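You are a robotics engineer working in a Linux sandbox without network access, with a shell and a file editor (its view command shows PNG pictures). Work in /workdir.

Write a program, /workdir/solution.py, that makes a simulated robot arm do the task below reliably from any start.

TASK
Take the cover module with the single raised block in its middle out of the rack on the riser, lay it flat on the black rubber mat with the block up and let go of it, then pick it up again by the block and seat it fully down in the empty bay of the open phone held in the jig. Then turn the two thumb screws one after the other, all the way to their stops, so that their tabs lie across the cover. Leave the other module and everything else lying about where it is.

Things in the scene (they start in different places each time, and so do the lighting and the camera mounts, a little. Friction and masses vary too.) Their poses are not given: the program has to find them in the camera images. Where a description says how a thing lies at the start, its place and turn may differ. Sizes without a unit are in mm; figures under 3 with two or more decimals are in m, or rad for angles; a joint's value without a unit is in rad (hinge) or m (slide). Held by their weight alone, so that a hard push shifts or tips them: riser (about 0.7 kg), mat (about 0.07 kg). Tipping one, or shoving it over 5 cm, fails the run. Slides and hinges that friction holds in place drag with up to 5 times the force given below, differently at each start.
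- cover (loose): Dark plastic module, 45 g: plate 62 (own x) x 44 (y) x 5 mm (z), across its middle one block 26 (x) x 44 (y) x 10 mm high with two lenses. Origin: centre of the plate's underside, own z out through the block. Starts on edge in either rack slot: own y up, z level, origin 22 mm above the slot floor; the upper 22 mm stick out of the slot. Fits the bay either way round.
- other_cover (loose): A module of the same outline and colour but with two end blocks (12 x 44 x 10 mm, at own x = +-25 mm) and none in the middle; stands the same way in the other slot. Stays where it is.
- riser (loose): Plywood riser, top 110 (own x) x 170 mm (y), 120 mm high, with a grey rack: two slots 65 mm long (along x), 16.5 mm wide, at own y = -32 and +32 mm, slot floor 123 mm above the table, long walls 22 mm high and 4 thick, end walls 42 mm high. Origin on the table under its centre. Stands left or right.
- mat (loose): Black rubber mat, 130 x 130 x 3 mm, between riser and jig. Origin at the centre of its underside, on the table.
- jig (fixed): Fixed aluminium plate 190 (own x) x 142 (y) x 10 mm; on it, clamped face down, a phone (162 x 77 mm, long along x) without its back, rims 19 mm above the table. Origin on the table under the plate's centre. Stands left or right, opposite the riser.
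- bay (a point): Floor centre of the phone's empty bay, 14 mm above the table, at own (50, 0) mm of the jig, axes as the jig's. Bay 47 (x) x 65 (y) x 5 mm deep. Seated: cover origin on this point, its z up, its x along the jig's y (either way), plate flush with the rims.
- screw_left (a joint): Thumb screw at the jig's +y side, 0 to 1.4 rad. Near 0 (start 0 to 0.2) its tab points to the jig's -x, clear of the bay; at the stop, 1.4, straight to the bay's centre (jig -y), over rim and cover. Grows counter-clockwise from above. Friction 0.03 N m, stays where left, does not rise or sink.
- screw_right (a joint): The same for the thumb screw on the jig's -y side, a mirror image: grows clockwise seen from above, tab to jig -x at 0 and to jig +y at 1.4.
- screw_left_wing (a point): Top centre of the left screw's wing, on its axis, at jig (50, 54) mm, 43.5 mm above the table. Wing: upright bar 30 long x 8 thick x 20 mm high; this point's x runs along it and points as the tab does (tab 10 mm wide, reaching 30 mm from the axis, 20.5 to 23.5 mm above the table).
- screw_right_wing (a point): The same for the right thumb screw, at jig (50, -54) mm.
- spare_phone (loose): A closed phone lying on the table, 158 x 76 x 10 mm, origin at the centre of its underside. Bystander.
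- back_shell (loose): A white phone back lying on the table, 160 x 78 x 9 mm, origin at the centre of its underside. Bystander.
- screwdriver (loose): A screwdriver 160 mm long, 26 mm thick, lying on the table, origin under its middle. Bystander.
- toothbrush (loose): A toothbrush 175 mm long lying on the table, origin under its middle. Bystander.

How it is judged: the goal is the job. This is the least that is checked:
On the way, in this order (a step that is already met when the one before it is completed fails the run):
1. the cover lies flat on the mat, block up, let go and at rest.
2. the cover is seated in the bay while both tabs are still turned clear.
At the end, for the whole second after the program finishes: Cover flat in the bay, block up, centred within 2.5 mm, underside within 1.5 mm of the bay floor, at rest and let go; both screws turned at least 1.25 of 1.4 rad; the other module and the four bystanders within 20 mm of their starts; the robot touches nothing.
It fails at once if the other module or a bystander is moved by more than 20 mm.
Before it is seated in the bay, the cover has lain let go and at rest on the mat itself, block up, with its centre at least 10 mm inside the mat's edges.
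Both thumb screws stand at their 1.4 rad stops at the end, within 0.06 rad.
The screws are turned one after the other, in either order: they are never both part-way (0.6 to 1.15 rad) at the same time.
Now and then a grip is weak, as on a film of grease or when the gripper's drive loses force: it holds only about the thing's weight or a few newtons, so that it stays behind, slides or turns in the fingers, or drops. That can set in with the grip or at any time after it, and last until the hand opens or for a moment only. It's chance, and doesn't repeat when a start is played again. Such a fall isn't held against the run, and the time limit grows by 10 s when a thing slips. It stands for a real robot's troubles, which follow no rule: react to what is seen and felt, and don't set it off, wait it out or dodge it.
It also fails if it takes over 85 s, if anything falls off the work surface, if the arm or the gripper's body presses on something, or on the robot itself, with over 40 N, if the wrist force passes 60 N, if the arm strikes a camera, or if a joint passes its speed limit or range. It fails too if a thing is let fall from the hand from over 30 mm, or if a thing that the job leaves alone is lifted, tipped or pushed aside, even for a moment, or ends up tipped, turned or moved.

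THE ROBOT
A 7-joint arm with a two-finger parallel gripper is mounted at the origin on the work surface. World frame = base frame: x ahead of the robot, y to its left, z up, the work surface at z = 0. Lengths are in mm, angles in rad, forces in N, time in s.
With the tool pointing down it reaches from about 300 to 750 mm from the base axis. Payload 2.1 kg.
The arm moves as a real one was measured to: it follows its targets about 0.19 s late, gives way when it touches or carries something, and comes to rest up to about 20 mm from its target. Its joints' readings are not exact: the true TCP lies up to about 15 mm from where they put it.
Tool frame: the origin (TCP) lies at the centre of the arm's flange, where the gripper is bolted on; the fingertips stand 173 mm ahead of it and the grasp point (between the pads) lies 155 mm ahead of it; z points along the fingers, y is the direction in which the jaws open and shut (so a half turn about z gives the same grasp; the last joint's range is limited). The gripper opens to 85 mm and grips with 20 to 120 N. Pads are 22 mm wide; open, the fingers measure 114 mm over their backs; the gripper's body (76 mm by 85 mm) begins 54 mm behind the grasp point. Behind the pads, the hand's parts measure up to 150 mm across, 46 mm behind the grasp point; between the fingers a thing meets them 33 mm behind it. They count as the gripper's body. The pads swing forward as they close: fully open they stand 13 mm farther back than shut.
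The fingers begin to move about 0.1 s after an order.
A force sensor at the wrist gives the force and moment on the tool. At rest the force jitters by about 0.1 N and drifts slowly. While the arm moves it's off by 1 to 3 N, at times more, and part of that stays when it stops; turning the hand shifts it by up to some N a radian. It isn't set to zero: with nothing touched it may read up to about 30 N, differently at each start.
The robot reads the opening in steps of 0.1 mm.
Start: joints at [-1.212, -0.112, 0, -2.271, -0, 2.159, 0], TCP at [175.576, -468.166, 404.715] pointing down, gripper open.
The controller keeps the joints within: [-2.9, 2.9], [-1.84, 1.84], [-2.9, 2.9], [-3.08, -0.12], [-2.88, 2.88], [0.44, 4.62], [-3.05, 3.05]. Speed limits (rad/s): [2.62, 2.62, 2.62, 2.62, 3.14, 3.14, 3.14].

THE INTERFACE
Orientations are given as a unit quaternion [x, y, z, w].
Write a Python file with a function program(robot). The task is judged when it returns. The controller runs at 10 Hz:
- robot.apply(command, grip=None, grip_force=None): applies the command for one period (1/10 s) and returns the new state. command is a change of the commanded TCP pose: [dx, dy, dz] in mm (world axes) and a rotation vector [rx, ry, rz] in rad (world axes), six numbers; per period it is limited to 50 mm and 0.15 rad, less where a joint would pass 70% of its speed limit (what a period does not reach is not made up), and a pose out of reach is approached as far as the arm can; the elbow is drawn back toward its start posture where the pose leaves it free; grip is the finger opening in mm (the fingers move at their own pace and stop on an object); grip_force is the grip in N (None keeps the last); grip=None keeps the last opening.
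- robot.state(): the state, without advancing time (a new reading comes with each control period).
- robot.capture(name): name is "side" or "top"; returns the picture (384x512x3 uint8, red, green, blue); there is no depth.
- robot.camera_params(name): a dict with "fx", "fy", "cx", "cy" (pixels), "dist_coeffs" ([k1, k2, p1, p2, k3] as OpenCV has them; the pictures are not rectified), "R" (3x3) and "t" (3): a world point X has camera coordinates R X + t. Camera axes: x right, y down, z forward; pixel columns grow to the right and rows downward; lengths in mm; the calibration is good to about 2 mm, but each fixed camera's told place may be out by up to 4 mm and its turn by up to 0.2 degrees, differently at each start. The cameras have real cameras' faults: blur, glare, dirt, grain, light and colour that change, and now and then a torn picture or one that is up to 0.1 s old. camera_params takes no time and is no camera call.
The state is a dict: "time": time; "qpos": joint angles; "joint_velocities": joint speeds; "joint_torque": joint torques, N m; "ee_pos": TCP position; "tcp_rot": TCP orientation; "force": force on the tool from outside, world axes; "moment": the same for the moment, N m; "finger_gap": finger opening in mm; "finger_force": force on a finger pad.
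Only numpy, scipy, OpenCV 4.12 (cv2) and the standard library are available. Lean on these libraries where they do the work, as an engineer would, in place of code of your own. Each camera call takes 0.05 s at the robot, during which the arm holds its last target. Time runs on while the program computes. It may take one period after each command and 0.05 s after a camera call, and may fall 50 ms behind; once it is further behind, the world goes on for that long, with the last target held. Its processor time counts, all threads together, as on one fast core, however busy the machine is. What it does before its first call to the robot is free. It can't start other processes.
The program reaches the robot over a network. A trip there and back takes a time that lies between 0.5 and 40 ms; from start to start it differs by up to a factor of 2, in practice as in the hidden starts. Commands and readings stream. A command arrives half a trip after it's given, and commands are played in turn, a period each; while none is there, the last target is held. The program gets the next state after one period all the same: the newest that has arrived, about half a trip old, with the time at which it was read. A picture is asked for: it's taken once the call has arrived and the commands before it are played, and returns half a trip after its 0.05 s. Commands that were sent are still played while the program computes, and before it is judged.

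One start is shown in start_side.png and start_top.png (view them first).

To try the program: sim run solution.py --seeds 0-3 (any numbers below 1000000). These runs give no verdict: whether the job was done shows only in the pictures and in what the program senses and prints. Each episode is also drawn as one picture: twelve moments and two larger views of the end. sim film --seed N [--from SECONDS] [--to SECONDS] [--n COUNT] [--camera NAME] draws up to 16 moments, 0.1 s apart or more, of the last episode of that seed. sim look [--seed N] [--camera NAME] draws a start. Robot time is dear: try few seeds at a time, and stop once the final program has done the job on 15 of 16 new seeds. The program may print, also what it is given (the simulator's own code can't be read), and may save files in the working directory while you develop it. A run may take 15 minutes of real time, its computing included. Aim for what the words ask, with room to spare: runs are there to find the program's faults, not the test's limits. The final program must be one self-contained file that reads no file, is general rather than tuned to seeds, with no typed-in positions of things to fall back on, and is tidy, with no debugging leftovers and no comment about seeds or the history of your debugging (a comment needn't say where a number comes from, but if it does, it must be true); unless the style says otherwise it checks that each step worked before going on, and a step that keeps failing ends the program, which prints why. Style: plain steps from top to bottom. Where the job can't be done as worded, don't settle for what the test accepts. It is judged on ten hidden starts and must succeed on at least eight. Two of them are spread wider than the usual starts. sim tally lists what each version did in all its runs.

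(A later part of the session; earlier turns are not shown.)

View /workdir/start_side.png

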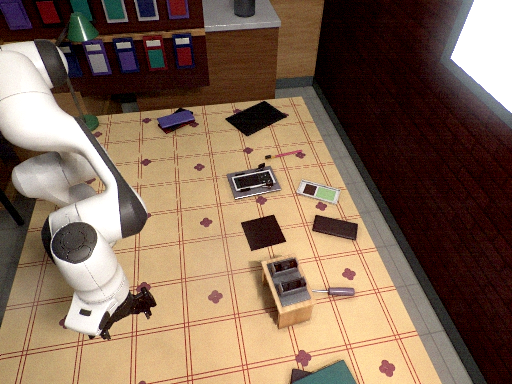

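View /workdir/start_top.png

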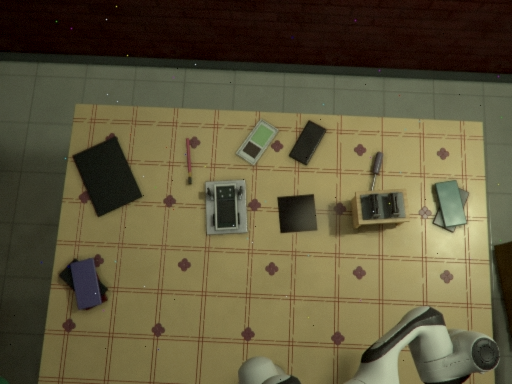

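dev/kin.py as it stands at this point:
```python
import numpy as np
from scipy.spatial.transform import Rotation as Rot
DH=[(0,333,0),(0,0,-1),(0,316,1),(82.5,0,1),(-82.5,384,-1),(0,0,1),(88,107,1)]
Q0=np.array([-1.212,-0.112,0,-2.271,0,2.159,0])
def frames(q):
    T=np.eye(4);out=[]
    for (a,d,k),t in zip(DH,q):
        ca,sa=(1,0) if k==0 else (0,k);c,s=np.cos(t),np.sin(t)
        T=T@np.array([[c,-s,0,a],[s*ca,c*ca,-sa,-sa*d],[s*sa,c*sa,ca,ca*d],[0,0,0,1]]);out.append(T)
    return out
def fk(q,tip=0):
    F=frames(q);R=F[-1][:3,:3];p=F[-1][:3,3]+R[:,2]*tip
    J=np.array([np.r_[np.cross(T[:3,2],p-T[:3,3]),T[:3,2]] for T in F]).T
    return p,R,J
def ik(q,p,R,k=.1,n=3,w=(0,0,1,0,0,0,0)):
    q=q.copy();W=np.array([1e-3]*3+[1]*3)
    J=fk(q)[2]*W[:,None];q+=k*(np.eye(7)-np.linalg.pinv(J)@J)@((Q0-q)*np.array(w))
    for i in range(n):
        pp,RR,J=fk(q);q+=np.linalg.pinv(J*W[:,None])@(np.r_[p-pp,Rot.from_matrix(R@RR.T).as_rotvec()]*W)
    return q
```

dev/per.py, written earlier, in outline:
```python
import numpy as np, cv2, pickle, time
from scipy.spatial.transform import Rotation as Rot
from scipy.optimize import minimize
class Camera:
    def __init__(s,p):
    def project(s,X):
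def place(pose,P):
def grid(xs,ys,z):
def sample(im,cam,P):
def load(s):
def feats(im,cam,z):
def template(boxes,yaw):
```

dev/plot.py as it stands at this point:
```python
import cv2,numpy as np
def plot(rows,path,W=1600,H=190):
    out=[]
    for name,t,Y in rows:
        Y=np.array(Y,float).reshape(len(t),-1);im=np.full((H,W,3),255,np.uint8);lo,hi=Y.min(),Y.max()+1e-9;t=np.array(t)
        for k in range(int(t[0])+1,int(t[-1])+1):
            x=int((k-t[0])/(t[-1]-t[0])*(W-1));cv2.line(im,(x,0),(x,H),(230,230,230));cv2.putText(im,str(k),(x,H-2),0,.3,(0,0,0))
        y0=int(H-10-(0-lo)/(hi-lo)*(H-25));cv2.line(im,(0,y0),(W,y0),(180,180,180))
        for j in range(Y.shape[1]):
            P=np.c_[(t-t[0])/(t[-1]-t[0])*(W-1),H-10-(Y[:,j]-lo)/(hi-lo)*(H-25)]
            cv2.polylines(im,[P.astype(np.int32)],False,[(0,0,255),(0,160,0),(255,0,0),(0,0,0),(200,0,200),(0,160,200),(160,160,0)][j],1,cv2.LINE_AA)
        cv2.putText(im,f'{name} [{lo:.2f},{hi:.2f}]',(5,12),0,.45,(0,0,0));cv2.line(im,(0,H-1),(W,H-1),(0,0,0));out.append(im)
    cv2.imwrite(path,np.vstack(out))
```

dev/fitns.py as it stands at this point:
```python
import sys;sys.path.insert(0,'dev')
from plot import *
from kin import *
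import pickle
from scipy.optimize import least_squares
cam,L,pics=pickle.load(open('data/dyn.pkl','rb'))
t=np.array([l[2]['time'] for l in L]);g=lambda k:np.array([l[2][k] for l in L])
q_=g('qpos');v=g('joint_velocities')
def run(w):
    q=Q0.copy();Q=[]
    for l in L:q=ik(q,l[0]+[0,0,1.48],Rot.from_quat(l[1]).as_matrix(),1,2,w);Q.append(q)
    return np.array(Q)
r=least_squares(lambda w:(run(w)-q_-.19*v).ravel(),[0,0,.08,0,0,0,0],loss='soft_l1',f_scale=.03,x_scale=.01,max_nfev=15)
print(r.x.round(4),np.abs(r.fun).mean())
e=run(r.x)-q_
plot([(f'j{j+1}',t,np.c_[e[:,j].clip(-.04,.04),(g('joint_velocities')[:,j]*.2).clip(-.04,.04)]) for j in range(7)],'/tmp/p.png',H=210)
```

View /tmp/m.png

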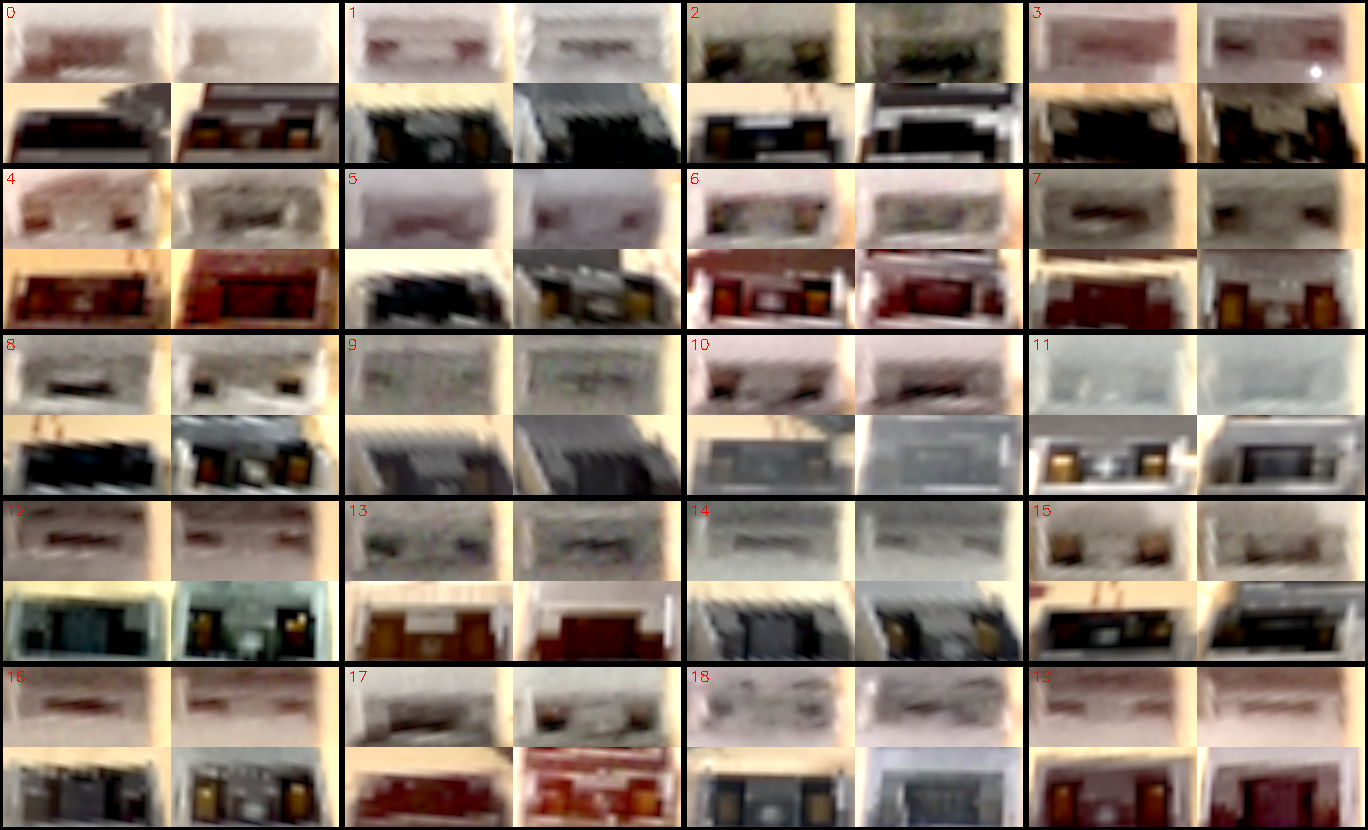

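```bash
cd /workdir; cat > dev/tour.py <<'E'
import sys;sys.path.insert(0,'/workdir/dev')
import numpy as np, pickle, hashlib
from kin import *
from per import load
BAND=np.array([.010,.016,.008,.011,.012,.026,.016])
W=np.array([1e-3]*3+[1]*3)
def att(psi,lean):return Rot.from_euler('ZYX',[psi,lean,np.pi]).as_matrix()
class Arm:
    def __init__(s,robot):
        s.r=robot;s.s=robot.state();s.cp=s.s['ee_pos'].copy();s.cR=Rot.from_quat(s.s['tcp_rot']).as_matrix()
        s.goal=np.r_[fk(s.s['qpos'],173)[0],s.s['qpos'][0],0];s.hist=[s.goal]*3;s.bias=np.zeros(7);s.L=[];s.g=None
        s.K=.9;s.Ki=.15;s.eps=.002
    def err(s,g):
        p,R,J=fk(s.s['qpos'],173);return np.r_[g[:3]-p,Rot.from_matrix(att(*g[3:])@R.T).as_rotvec()],J
    def tick(s,g):
        s.goal=g;e,J=s.err(g);Ji=np.linalg.pinv(J*W[:,None])*W
        late=Ji@s.err(s.hist[-3])[0];s.hist.append(g)
        s.bias=np.clip(s.bias+s.Ki*np.clip(late,-.004,.004),-.03,.03)
        off=J@(s.bias+s.K*BAND*np.clip(Ji@e/s.eps,-1,1))
        R=Rot.from_rotvec(off[3:]).as_matrix()@att(*g[3:]);p=g[:3]+off[:3]-173*R[:,2]
        d=np.r_[p-s.cp,Rot.from_matrix(R@s.cR.T).as_rotvec()]
        dq=np.linalg.pinv(fk(s.s['qpos'])[2]*W[:,None])@(d*W)
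        d/=max(1,np.linalg.norm(d[:3])/49,np.linalg.norm(d[3:])/.148,np.abs(dq).max()/.16)
        s.cp=s.cp+d[:3];s.cR=Rot.from_rotvec(d[3:]).as_matrix()@s.cR
        s.s=s.r.apply(d,grip=s.g);s.L.append((g,s.s,s.err(g)[0],s.bias.copy(),Ji@s.err(g)[0],s.cp,s.cR))
    def go(s,g,hold=10,v=300):
        g=np.array(g,float);a=s.goal;n=int(np.ceil(15*max(np.linalg.norm(g[:3]-a[:3])/v,np.linalg.norm(g[3:]-a[3:])/1.3,.3)))
        for i in range(1,n+1):
            u=i/n;s.tick(a+(g-a)*u*u*(3-2*u))
        for i in range(hold):s.tick(g)
    def touch(s,v=15):
        f=s.s['force'].copy()
        for i in range(50):
            s.tick(s.goal-[0,0,v/10,0,0])
            if s.s['force'][2]-f[2]>4:break
        return s.s
def program(robot):
    cam={n:robot.camera_params(n) for n in('side','top')}
    S=pickle.load(open('data/scenes.pkl','rb'))
    seed=[k for k in S if np.allclose(S[k][0]['top'].t,cam['top']['t'])][0];r=S[seed][2]
    A=Arm(robot);pics=[];T=[]
    def snap():pics.append((robot.state(),{n:[robot.capture(n) for i in range(2)] for n in cam}))
    snap()
    x,y,ro=r['riser'];mx,my,_=r['mat'];jx,jy,jo=r['jig'];h=np.pi/2;A.g=38
    A.go([x-120,y,230,ro-h,0]);snap()
    A.go([x,y,215,ro-h,0]);snap()
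    A.go([x,y,200,ro-h,.7]);snap()
    A.go([x-120,y,200,ro-h,.7]);snap()
    A.go([x-120,y,200,ro-h,-.7]);snap()
    ps=h if y>0 else -h
    A.go([mx,my,230,ps,-.87],0)
    A.go([mx-100,my,50,ps,-.87]);snap()
    A.go([mx-100,my,40,ps,0]);snap()
    A.go([mx-100,my,20,ps,0],3);T.append((0,A.touch()))
    A.go([mx-100,my,90,ps,0],0)
    A.go([jx-140,jy,90,ps,0]);snap()
    A.go([jx-140,jy,90,jo,0]);snap()
    A.go([jx-140,jy,20,jo,0],3);T.append((0,A.touch()))
    A.go([jx-140,jy,100,jo,0],0);A.g=85
    A.go([jx-140,jy,100,-h,-1.1]);snap()
    A.g=10;A.go(A.goal,3);snap()
    pickle.dump((cam,A.L,pics,T),open(f'data/tour{seed}.pkl','wb'))
E
sim run dev/tour.py --seeds 2; cat > dev/pl.py <<'E'
import sys;sys.path.insert(0,'dev')
from plot import *
import pickle
cam,L,pics,T=pickle.load(open(f'data/tour{sys.argv[1]}.pkl','rb'))
t=[l[1]['time'] for l in L];g=lambda k:np.array([l[1][k] for l in L]);c=lambda i:np.array([l[i] for l in L])
plot([('goal',t,c(0)[:,:3]),('err',t,c(2)[:,:3].clip(-5,5)),('rot err',t,c(2)[:,3:].clip(-.02,.02)),('eq',t,c(4).clip(-.01,.01)),('bias',t,c(3)),('F',t,g('force')-g('force')[0]),('q',t,g('qpos'))],'/tmp/p.png',W=1900,H=220)
E
python3 dev/pl.py 2
```

View /tmp/p.png

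```text
seed 2: ran (39.03 s, 0.37 s of it while the program computed)
  peaks (forces smoothed over 0.04 s; joint_speed as a share of its limit): {'wrist_N': 21.9, 'joint_speed': 0.76}
seed 2 drawn, picture: /workdir/pics/film_22_2.png
1 run
```

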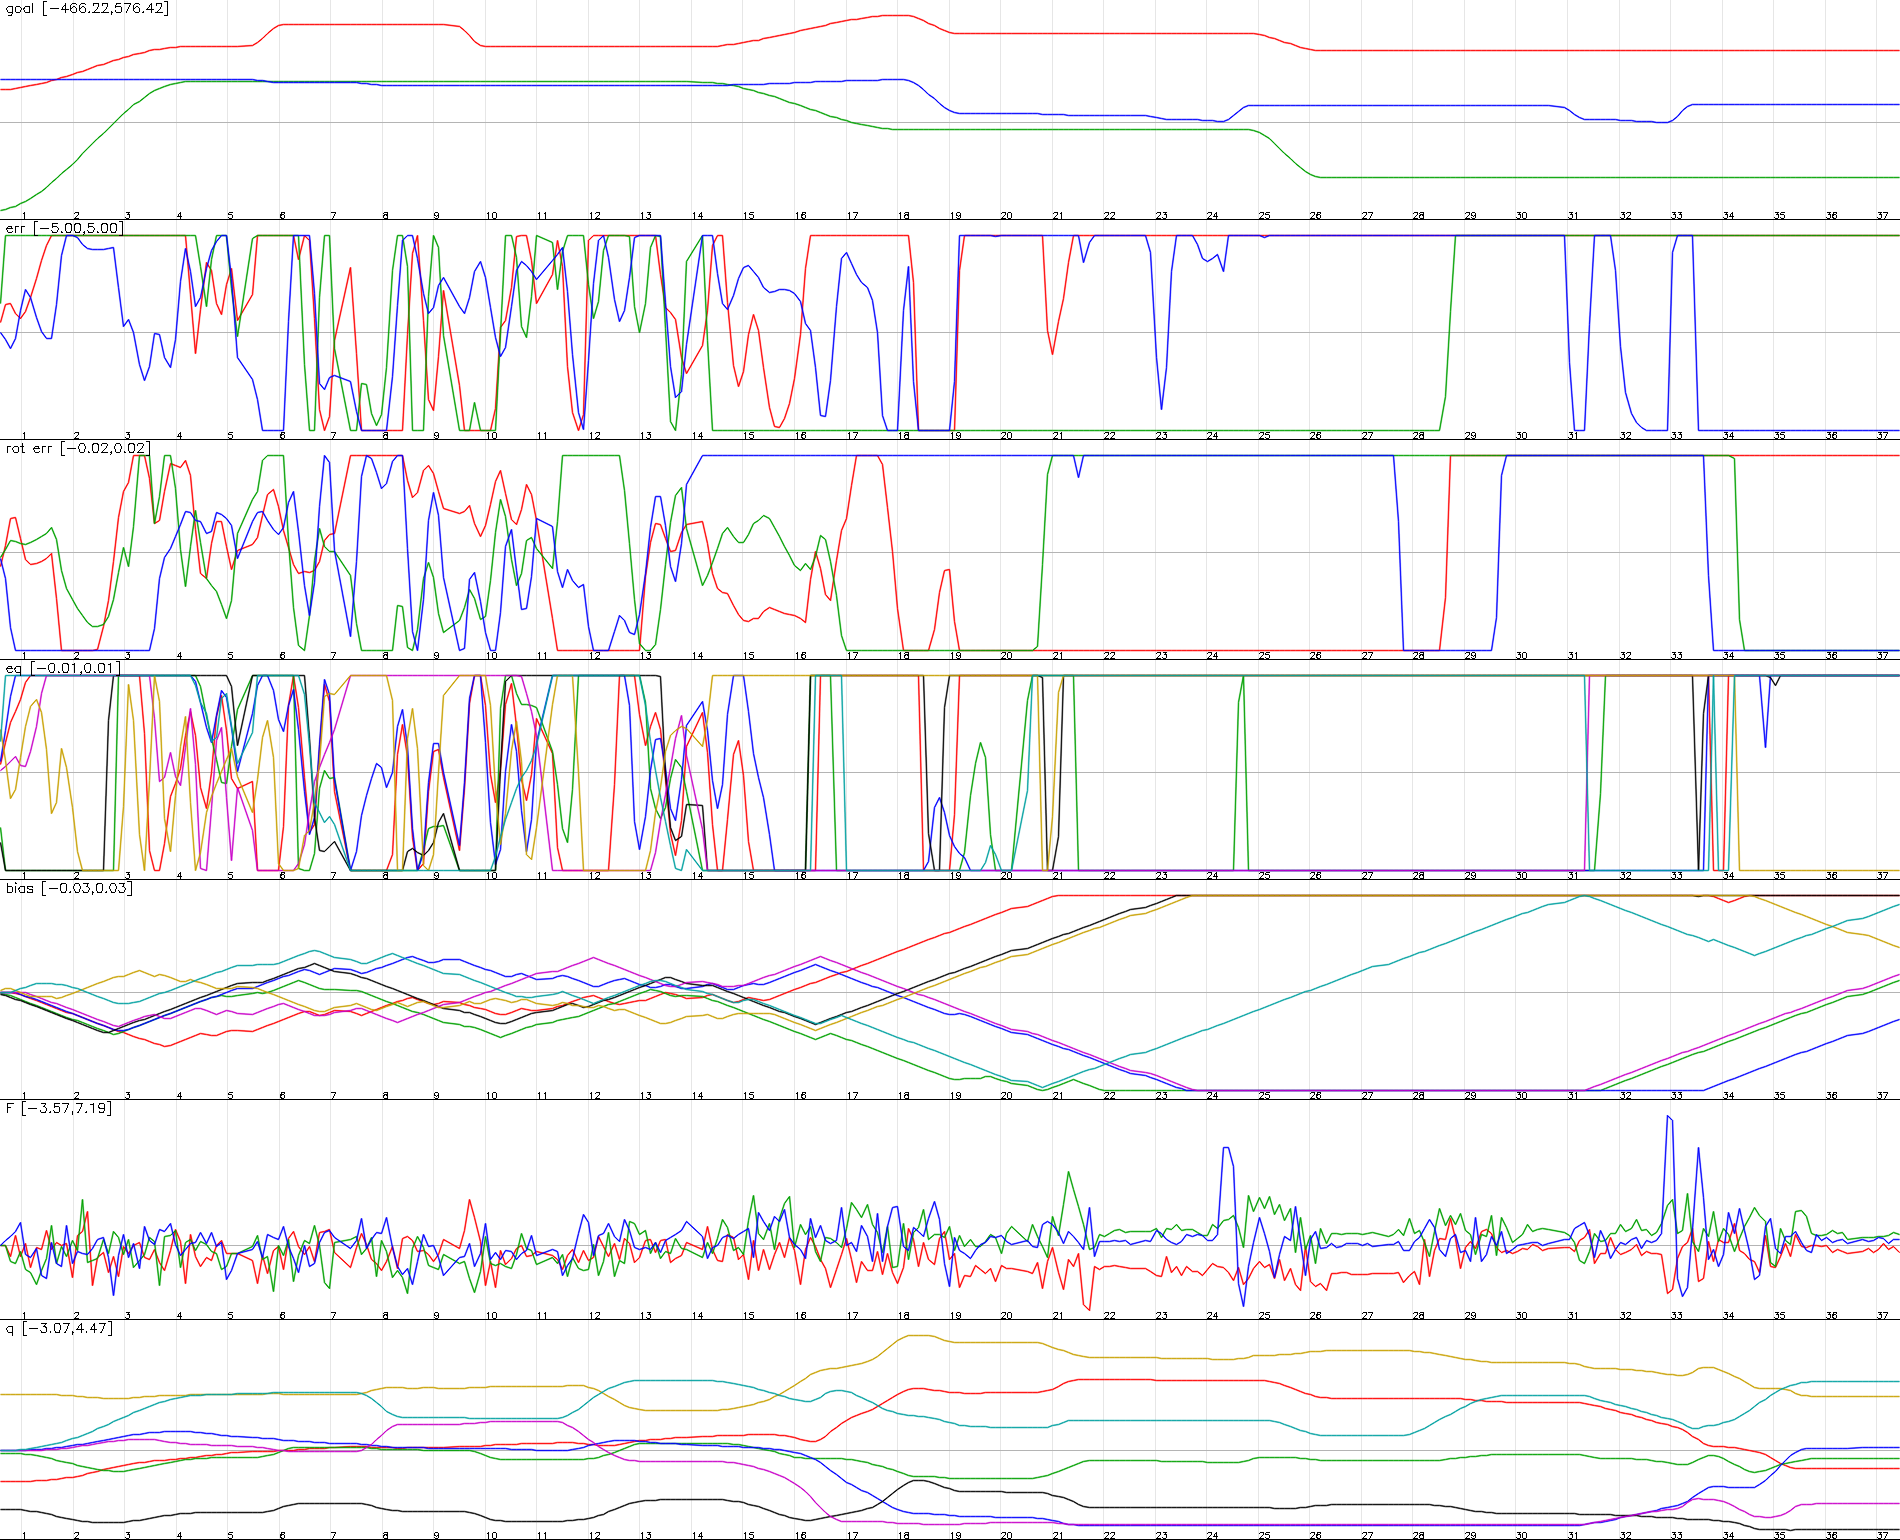

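```bash
cd /workdir; cat > dev/fitns.py <<'E'
import sys;sys.path.insert(0,'dev')
from plot import *
from kin import *
import pickle
from scipy.optimize import least_squares
np.set_printoptions(suppress=True,linewidth=200,precision=4)
cam,L,pics=pickle.load(open('data/dyn.pkl','rb'))
D=[([l[0] for l in L],[Rot.from_quat(l[1]).as_matrix() for l in L],[l[2] for l in L])]
L=pickle.load(open('data/tour2.pkl','rb'))[1][:135]
D.append(([l[5] for l in L],[l[6] for l in L],[l[1] for l in L]))
W=np.array([1e-3]*3+[1]*3)
def ik2(q,p,R,x):
    q=q.copy();w=x[:7];m=np.r_[1,1,x[7],1,x[8],x[9],x[10]]
    J=fk(q)[2]*W[:,None];n=np.linalg.svd(J)[2][-1];q+=n*(n@((Q0-q)*w))
    for i in range(2):
        pp,RR,J=fk(q);q+=m*(np.linalg.pinv(J*W[:,None]*m)@(np.r_[p-pp,Rot.from_matrix(R@RR.T).as_rotvec()]*W))
    return q
def run(x,d):
    q=Q0.copy();Q=[]
    for p,R in zip(d[0],d[1]):q=ik2(q,p+[0,0,1.48],R,x);Q.append(q)
    return np.array(Q)
g=lambda d,k:np.array([s[k] for s in d[2]])
if __name__=='__main__':
  def res(x): 
    x=x.copy();x[3]=0
    return np.concatenate([(run(x,d)-g(d,'qpos')-.19*g(d,'joint_velocities')).ravel() for d in D])
  r=least_squares(res,[0,0,.08,0,0,0,0,1,1,1,1],loss='soft_l1',f_scale=.03,x_scale=[.01]*7+[.2]*4,max_nfev=12)
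  print(r.x,np.abs(r.fun).mean())
  d=D[0];t=g(d,'time');e=run(r.x,d)-g(d,'qpos');tq=g(d,'joint_torque')
  plot([(f'j{j+1}',t,np.c_[e[:,j].clip(-.04,.04),(g(d,'joint_velocities')[:,j]*.2).clip(-.04,.04),((tq[:,j]-tq[150,j])/40).clip(-.04,.04)]) for j in range(7)],'/tmp/p.png',H=210)
E
python3 dev/fitns.py
```

View /tmp/p.png

```text
[-0.0006  0.023   0.0704  0.8373  0.0673  0.0711  0.0011  1.0583  0.9983  1.1101  1.0988] 0.017034602100997474
```

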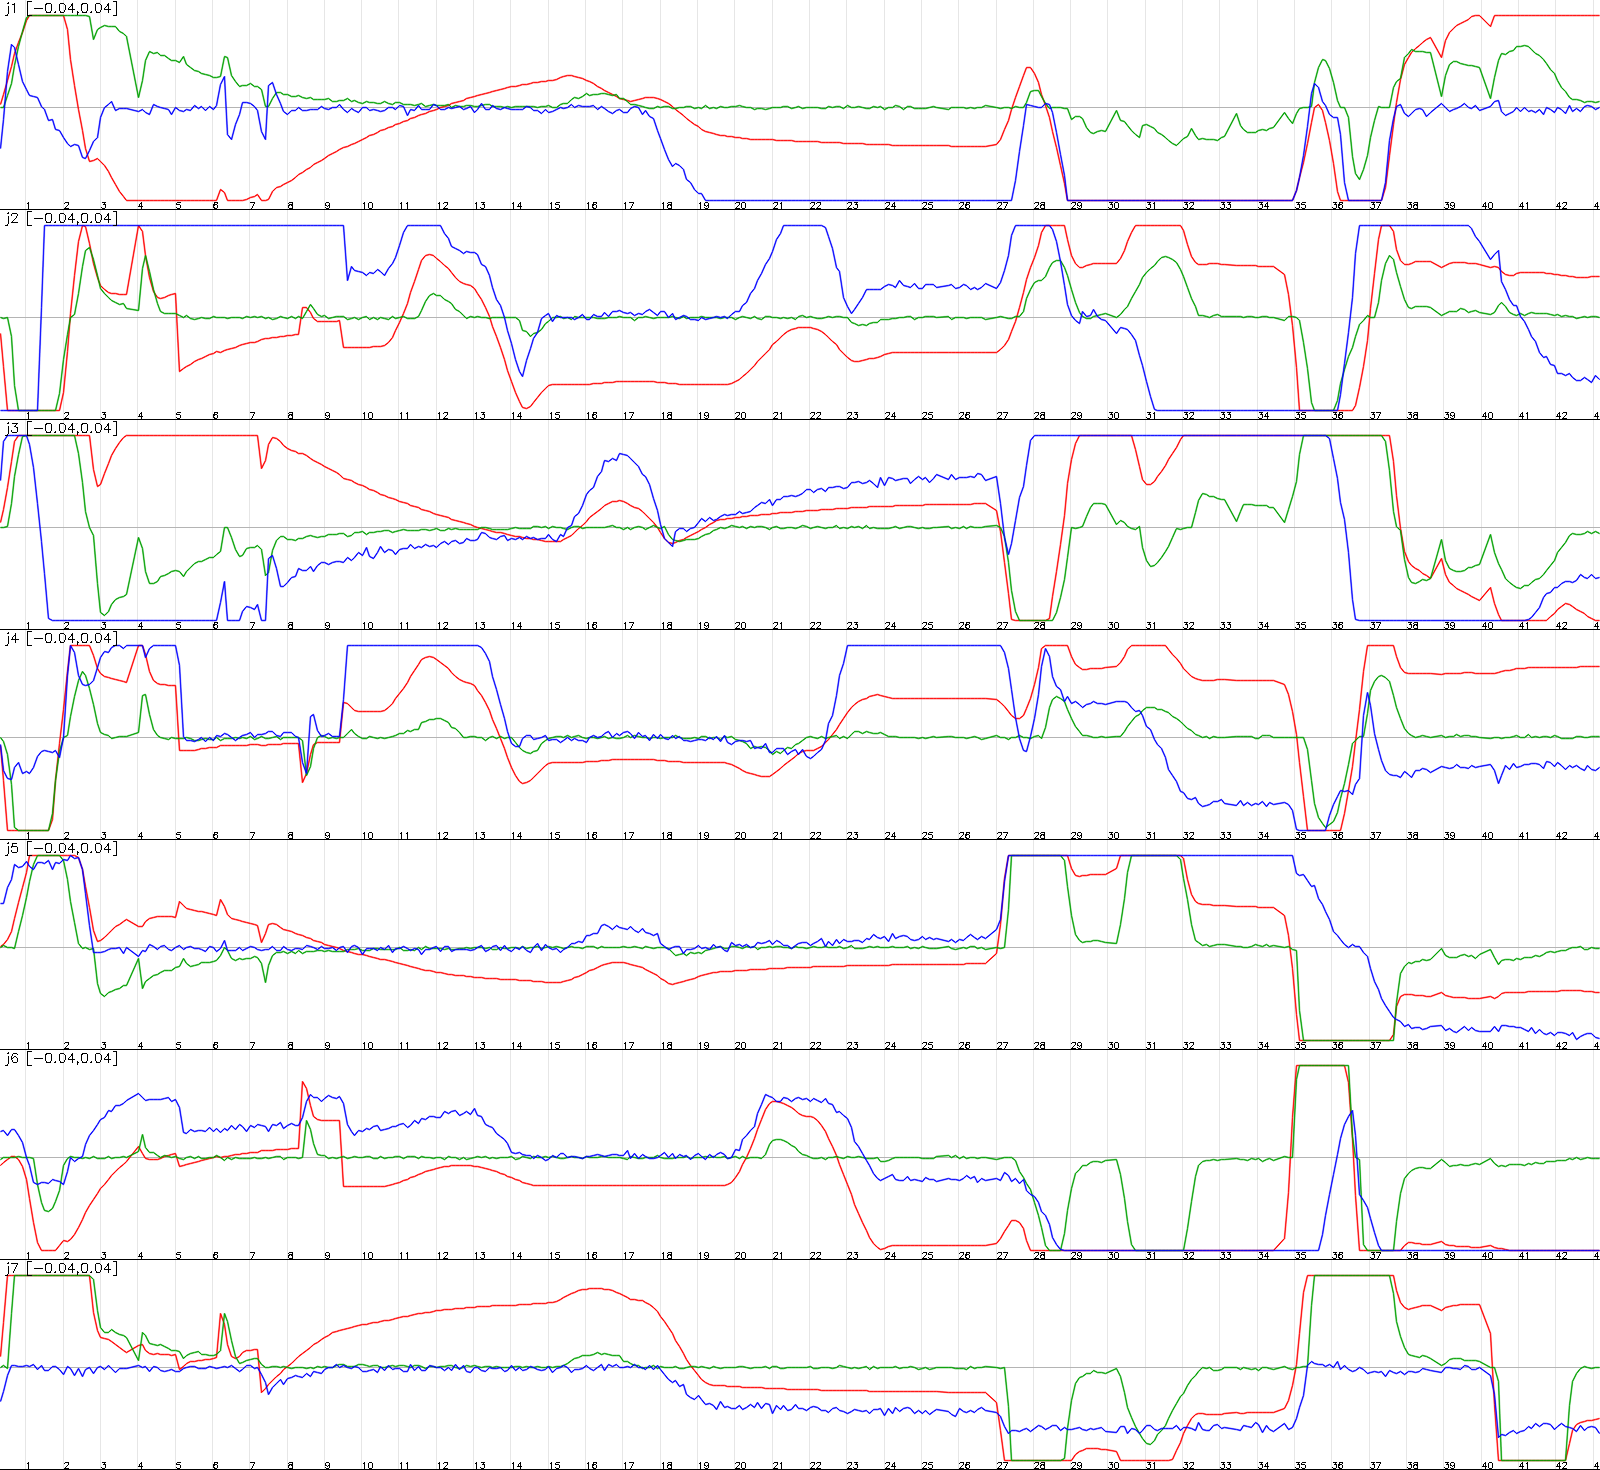

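```bash
cd /workdir; cat > dev/model.py <<'E'
import sys;sys.path.insert(0,'dev')
from kin import *
W=np.array([1e-3]*3+[1]*3)
MASS=[4.97,.65,3.23,3.59,1.23,1.67,.74+1.1]
COM=np.array([[3.9,2,-47],[-3,-29,3.5],[27.5,39,-66.5],[-53,104,27],[-12,41,-38],[60,-14,-10.5],[4,-2,20]])
INE=[.02,.02,.025,.025,.02,.004,.006]
def mass(q):
    F=frames(q);M=np.zeros((7,7));Z=np.array([T[:3,2] for T in F]);O=np.array([T[:3,3] for T in F])
    for i in range(7):
        c=F[i][:3,:3]@COM[i]+O[i];Jv=np.cross(Z,c-O)/1e3;Jv[i+1:]=0;Jw=Z.copy();Jw[i+1:]=0
        M+=MASS[i]*Jv@Jv.T+INE[i]*Jw@Jw.T
    return M
def ikn(q,p,R,x):
    q=q.copy();w=np.array([0,x[0],x[1],0,x[2],x[3],0])
    J=fk(q)[2]*W[:,None];n=np.linalg.svd(J)[2][-1];q+=n*(n@((Q0-q)*w))
    for i in range(2):
        pp,RR,J=fk(q);q+=np.linalg.pinv(J*W[:,None])@(np.r_[p-pp,Rot.from_matrix(R@RR.T).as_rotvec()]*W)
    return q
KQ=np.array([40,30,50,25,35,25,10.]);KD=np.array([4,6,5,5,3,2,1.])
P0=dict(kq=1,kx=400,kr=15,kd=1,dx=37,dr=2,arm=.1,delay=.03,ramp=.05,pay=.1,f1=1,f2=1,f3=1,f4=1,f5=.6,f6=.6,f7=.5,n2=.03,n3=.07,n5=.067,n6=.07)
class Sim:
    def __init__(s,P,q):
        s.P=P;s.q=q.copy();s.v=np.zeros(7);s.qc=Q0.copy();s.old=Q0.copy();s.f=np.array([P[f'f{i}'] for i in range(1,8)]);s.fr=np.zeros(7);s.ext=None
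    def period(s,qc,T=.1,M=None,J=None):
        P=s.P;h=.0125;s.old2,s.old,s.qc=s.old,s.qc,qc
        if M is None:M=mass(s.q);J=fk(s.q)[2]*W[:,None]
        K=np.diag(KQ*P['kq'])+J.T@(np.repeat([P['kx'],P['kr']],3)[:,None]*J);D=np.diag(KD*P['kd'])+J.T@(np.repeat([P['dx'],P['dr']],3)[:,None]*J)
        M=M+np.eye(7)*P['arm'];A=np.linalg.inv(M+.5*h*D+.25*h*h*K)*h;g=-J[2]*9.8*P['pay'];dA=np.diag(A)
        for i in range(int(round(T/h))):
            t=(i+.5)*h-P['delay'];c=s.old+(qc-s.old)*np.clip(t/P['ramp'],0,1)+(s.old2-s.old)*np.clip(1-(t+.1)/P['ramp'],0,1)
            v=s.v+A@(K@(c-s.q-.5*h*s.v)-D@s.v+g+s.fr)
            for it in range(2):
                for j in range(7):
                    n=min(max(s.fr[j]-v[j]/dA[j],-s.f[j]),s.f[j]);v+=A[j]*(n-s.fr[j]);s.fr[j]=n
            s.q=s.q+h*(v+s.v)/2;s.v=v
if __name__=='__main__':
    from fitns import D,g,pickle,plot,least_squares
    from multiprocessing import Pool
    pre=[[(mass(q),fk(q)[2]*W[:,None]) for q in g(d,'qpos')] for d in D];cache={}
    def res(x,show=False):
        P=dict(zip(P0,x));out=[]
        for k,d in enumerate(D):
            key=(k,*x[-4:])
            if key not in cache:
                q=Q0.copy();Q=[]
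                for p,R in zip(d[0],d[1]):q=ikn(q,p+[0,0,1.48],R,x[-4:]);Q.append(q)
                cache[key]=Q
            t=g(d,'time');S=Sim(P,d[2][0]['qpos']);Q=[]
            for i,qc in enumerate(cache[key]):
                if i and t[i]-t[i-1]>.15:S.period(S.qc,t[i]-t[i-1]-.1,*pre[k][i])
                S.period(qc,.1,*pre[k][i]);Q.append(S.q)
            e=np.array(Q)-g(d,'qpos');c=np.array([J@a for (M,J),a in zip(pre[k],e)])*np.repeat([1e3,200],3)
            out.append(np.c_[c,e*30])
        return np.vstack(out) if show else np.vstack(out).ravel()
    x0=np.array(list(P0.values()),float)
    with Pool(4) as pool:
        def jac(x):
            R=pool.map(res,[x]+[x+np.eye(len(x))[i]*x0[i]*.02 for i in range(len(x))]);return np.array([(r-R[0])/(x0[i]*.02) for i,r in enumerate(R[1:])]).T
        r=least_squares(res,x0,jac,x_scale=x0,loss='soft_l1',max_nfev=25,bounds=(0,np.inf),verbose=1)
    P=dict(zip(P0,r.x.round(4).tolist()));print(P);pickle.dump(P,open('data/P.pkl','wb'));e=res(r.x,True);t=np.arange(len(e))/10
    plot([('p',t,e[:,:3]),('r',t,e[:,3:6]/200),('q',t,e[:,6:]/30)],'/tmp/p.png');print(np.abs(e).mean(0))
E
OMP_NUM_THREADS=1 python3 dev/model.py
```

View /tmp/p.png

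```text
`xtol` termination condition is satisfied.
Function evaluations 23, initial cost 5.6117e+03, final cost 5.8231e+02, first-order optimality 3.07e+01.
{'kq': 0.7128, 'kx': 375.7119, 'kr': 14.4533, 'kd': 0.8565, 'dx': 42.8543, 'dr': 2.1681, 'arm': 0.0552, 'delay': 0.07, 'ramp': 0.0779, 'pay': 0.2554, 'f1': 0.7783, 'f2': 0.798, 'f3': 0.5363, 'f4': 0.7567, 'f5': 0.5513, 'f6': 0.5432, 'f7': 0.4399, 'n2': 0.0327, 'n3': 0.0771, 'n5': 0.0685, 'n6': 0.0908}
[0.6029 0.3722 0.4386 0.5996 0.6265 0.2436 0.1888 0.0488 0.1778 0.0309 0.095  0.1639 0.0709]
```

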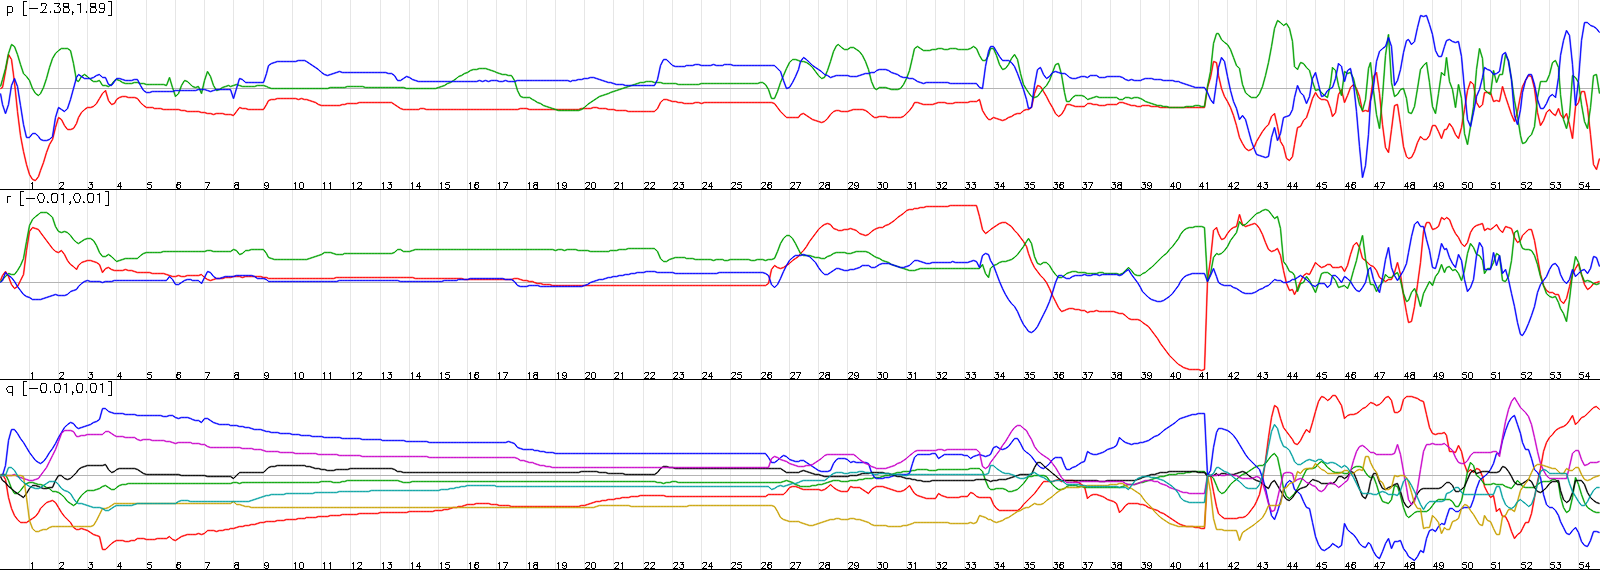

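```bash
cd /workdir; cat > dev/tune.py <<'E'
import sys;sys.path.insert(0,'dev')
from model import *
from plot import plot
import pickle
from multiprocessing import Pool
np.set_printoptions(suppress=True,linewidth=200,precision=3)
PF=pickle.load(open('data/P.pkl','rb'))
class Fake:
    def __init__(s,seed):
        r=np.random.default_rng(seed);P=dict(PF);k=r.uniform(.8,1.25)
        for i in range(1,8):P[f'f{i}']*=k*r.uniform(.85,1.15)
        P['delay']+=r.uniform(-.02,.025);P['pay']+=r.uniform(-.1,.1);s.r=r
        s.S=Sim(P,Q0);s.q=Q0.copy();s.p,s.R,_=fk(Q0);s.t=0
    def state(s):
        p,R,_=fk(s.S.q);return dict(time=s.t,qpos=s.S.q,joint_velocities=s.S.v+s.r.normal(0,.002,7),ee_pos=p,tcp_rot=Rot.from_matrix(R).as_quat(),force=np.zeros(3),moment=np.zeros(3),finger_gap=26.,finger_force=0.)
    def apply(s,d,grip=None,grip_force=None):
        s.p=s.p+d[:3];s.R=Rot.from_rotvec(d[3:]).as_matrix()@s.R;s.q=ikn(s.q,s.p,s.R,[PF[k] for k in('n2','n3','n5','n6')]);s.S.period(s.q);s.t+=.1;return s.state()
def att(psi,lean):return Rot.from_euler('ZYX',[psi,lean,np.pi]).as_matrix()
FR=np.array([.78,.8,.54,.76,.55,.54,.44]);KJ=np.diag(KQ*.71);KX=np.repeat([375,14.5],3)
def diff(g,p,R):return np.r_[g[:3]-p,Rot.from_matrix(att(*g[3:])@R.T).as_rotvec()]
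class Arm:
    def __init__(s,robot,x):
        s.r=robot;s.s=robot.state();s.cp=s.s['ee_pos'].copy();s.cR=Rot.from_quat(s.s['tcp_rot']).as_matrix()
        s.goal=np.r_[fk(s.s['qpos'],173)[0],s.s['qpos'][0],0];s.hist=[s.goal]*4;s.bias=np.zeros(6);s.L=[];s.x=x
    def tick(s,g,w=0):
        a,v0,tau,ki,cl,kp,lag,vn,kd,fade=s.x
        p,R,J=fk(s.s['qpos'],173);Ji=np.linalg.pinv(J*W[:,None])*W;Jf=fk(s.s['qpos'])[2]*W[:,None]
        v=diff(g,s.goal[:3],att(*s.goal[3:]))*10;s.goal=g;s.hist.append(g)
        old=np.array([np.interp(lag,range(4),[s.hist[-1-i][k] for i in range(4)]) for k in range(5)])
        e=diff(old,p,R);qd=s.s['joint_velocities']
        want=Ji@(v+e/tau)+vn*(qd-Ji@J@qd)
        lim=cl*np.repeat([1,.004],3);slow=1/(1+(np.linalg.norm(v*np.repeat([1,250],3))/fade)**2)
        s.bias=s.bias+ki*slow*np.clip(e,-lim,lim)
        K=KJ+Jf.T@(KX[:,None]*Jf)
        off=J@np.linalg.solve(K,a*FR*np.tanh(want/v0)+Jf[2]*2.5)+s.bias+kp*np.clip(e,-lim,lim)+kd*slow*(v-J@qd)
        R=Rot.from_rotvec(off[3:]).as_matrix()@att(*g[3:]);p=g[:3]+off[:3]-173*R[:,2]
        d=np.r_[p-s.cp,Rot.from_matrix(R@s.cR.T).as_rotvec()]
        d/=max(1,np.linalg.norm(d[:3])/49,np.linalg.norm(d[3:])/.148)
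        s.cp=s.cp+d[:3];s.cR=Rot.from_rotvec(d[3:]).as_matrix()@s.cR
        s.s=s.r.apply(d);p,R,_=fk(s.s['qpos'],173);s.L.append((w,diff(s.hist[-3] if w==.99 else g,p,R),s.s['qpos']))
    def go(s,g,hold=10,v=400):
        g=np.array(g,float);a=s.goal;n=int(np.ceil(15*max(np.linalg.norm(g[:3]-a[:3])/v,np.linalg.norm(g[3:]-a[3:])/1.3,.35)))
        for i in range(1,n+1):
            u=i/n;s.tick(a+(g-a)*u*u*(3-2*u))
        for i in range(hold):s.tick(g,i>=4)
    def line(s,d,n):
        for i in range(n):s.tick(s.goal+np.r_[d,0,0],.99)
def trial(a):
    x,seed=a;A=Arm(Fake(seed),x);h=np.pi/2;r=np.random.default_rng(seed);y=250*(-1)**seed;X=r.uniform(430,600);ro=r.uniform(-.3,.3);ps=h*np.sign(y)
    A.go([X,y,200,ro-h,.7]);A.go(A.goal+[4,-5,-20,0,0],6);A.line([0,0,-2],10);A.line([0,0,3],10)
    A.go([X,y/2,220,ps/3,0],0);A.go([X,0,50,ps,-.87]);A.line([0,0,-2],12);A.go([X,0,50,ps,0]);A.line([0,0,-2],12)
    A.go([X,-y,50,ro,0]);A.line([0,0,-2],10);A.line([1,0,0],8);A.line([0,1,0],8);A.go(A.goal+[2,-2,0,0,0],10)
    w=np.array([l[0] for l in A.L],float);e=np.array([l[1] for l in A.L])
    return np.sqrt((w*((e*np.repeat([1,100],3))**2).sum(1)).sum()/w.sum()),w,e,np.array([l[2] for l in A.L])
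if __name__=='__main__':
  x=np.log([.7,.02,.5,.15,3,.2,2.5,1,.02,60]);sg=np.array([.2,.6,.6,.5,.5,.7,.12,.3,.8,.6]);r=np.random.default_rng(0)
  with Pool(4) as pool:
    for it in range(14):
        X=x+sg*r.normal(size=(24,len(x)));X[0]=x;c=np.array([t[0] for t in pool.map(trial,[(np.exp(a),s+it*4) for a in X for s in range(4)])]).reshape(-1,4).mean(1)
        b=X[c.argsort()[:6]];sg=.65*sg+.35*np.sqrt(((b-x)**2).mean(0));x=b.mean(0);print(it,c[0].round(2),c.min().round(2),np.exp(x),flush=True)
  rows=[]
  for s in(0,1):
    c,w,e,q=trial((np.exp(x),s));t=np.arange(len(w))/10;rows+=[('e',t,np.c_[e[:,:3].clip(-4,4),w-4]),('r',t,e[:,3:].clip(-.02,.02)),('q',t,q)]
  plot(rows,'/tmp/p.png')
E
time OMP_NUM_THREADS=1 python3 dev/tune.py
```

View /tmp/p.png

```text
0 1.72 1.46 [ 0.718  0.012  0.455  0.148  2.607  0.279  2.583  1.091  0.019 62.861]
1 2.03 1.47 [ 0.865  0.01   0.491  0.097  2.03   0.306  2.549  0.929  0.018 67.759]
2 1.47 1.19 [ 1.026  0.009  0.38   0.084  2.027  0.33   2.575  0.85   0.019 72.098]
3 1.23 1.11 [ 1.065  0.006  0.296  0.07   1.471  0.31   2.498  0.818  0.016 63.439]
4 1.02 0.91 [ 1.047  0.005  0.251  0.072  1.181  0.339  2.56   0.891  0.022 99.598]
5 0.94 0.86 [ 1.005  0.004  0.298  0.054  1.13   0.366  2.627  0.983  0.028 88.784]
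6 0.9 0.88 [ 1.01   0.005  0.338  0.06   1.375  0.342  2.675  0.919  0.024 84.326]
7 1.17 1.1 [ 0.971  0.004  0.367  0.056  1.543  0.334  2.808  1.051  0.029 53.818]
8 0.77 0.76 [ 0.943  0.004  0.325  0.059  1.5    0.388  2.876  1.012  0.029 59.405]
9 0.82 0.77 [ 0.985  0.004  0.327  0.059  1.397  0.445  2.845  1.041  0.034 54.088]
10 0.97 0.85 [ 1.046  0.004  0.349  0.053  1.293  0.395  2.808  0.973  0.038 60.25 ]
11 0.9 0.89 [ 1.015  0.004  0.349  0.058  1.181  0.503  2.803  0.986  0.038 66.393]
12 0.78 0.78 [ 1.033  0.004  0.337  0.058  1.096  0.503  2.822  1.073  0.041 78.051]
13 0.93 0.87 [ 0.993  0.004  0.35   0.067  1.14   0.492  2.838  1.048  0.041 77.304]

real	7m19.649s
user	27m5.170s
sys	0m0.414s
```

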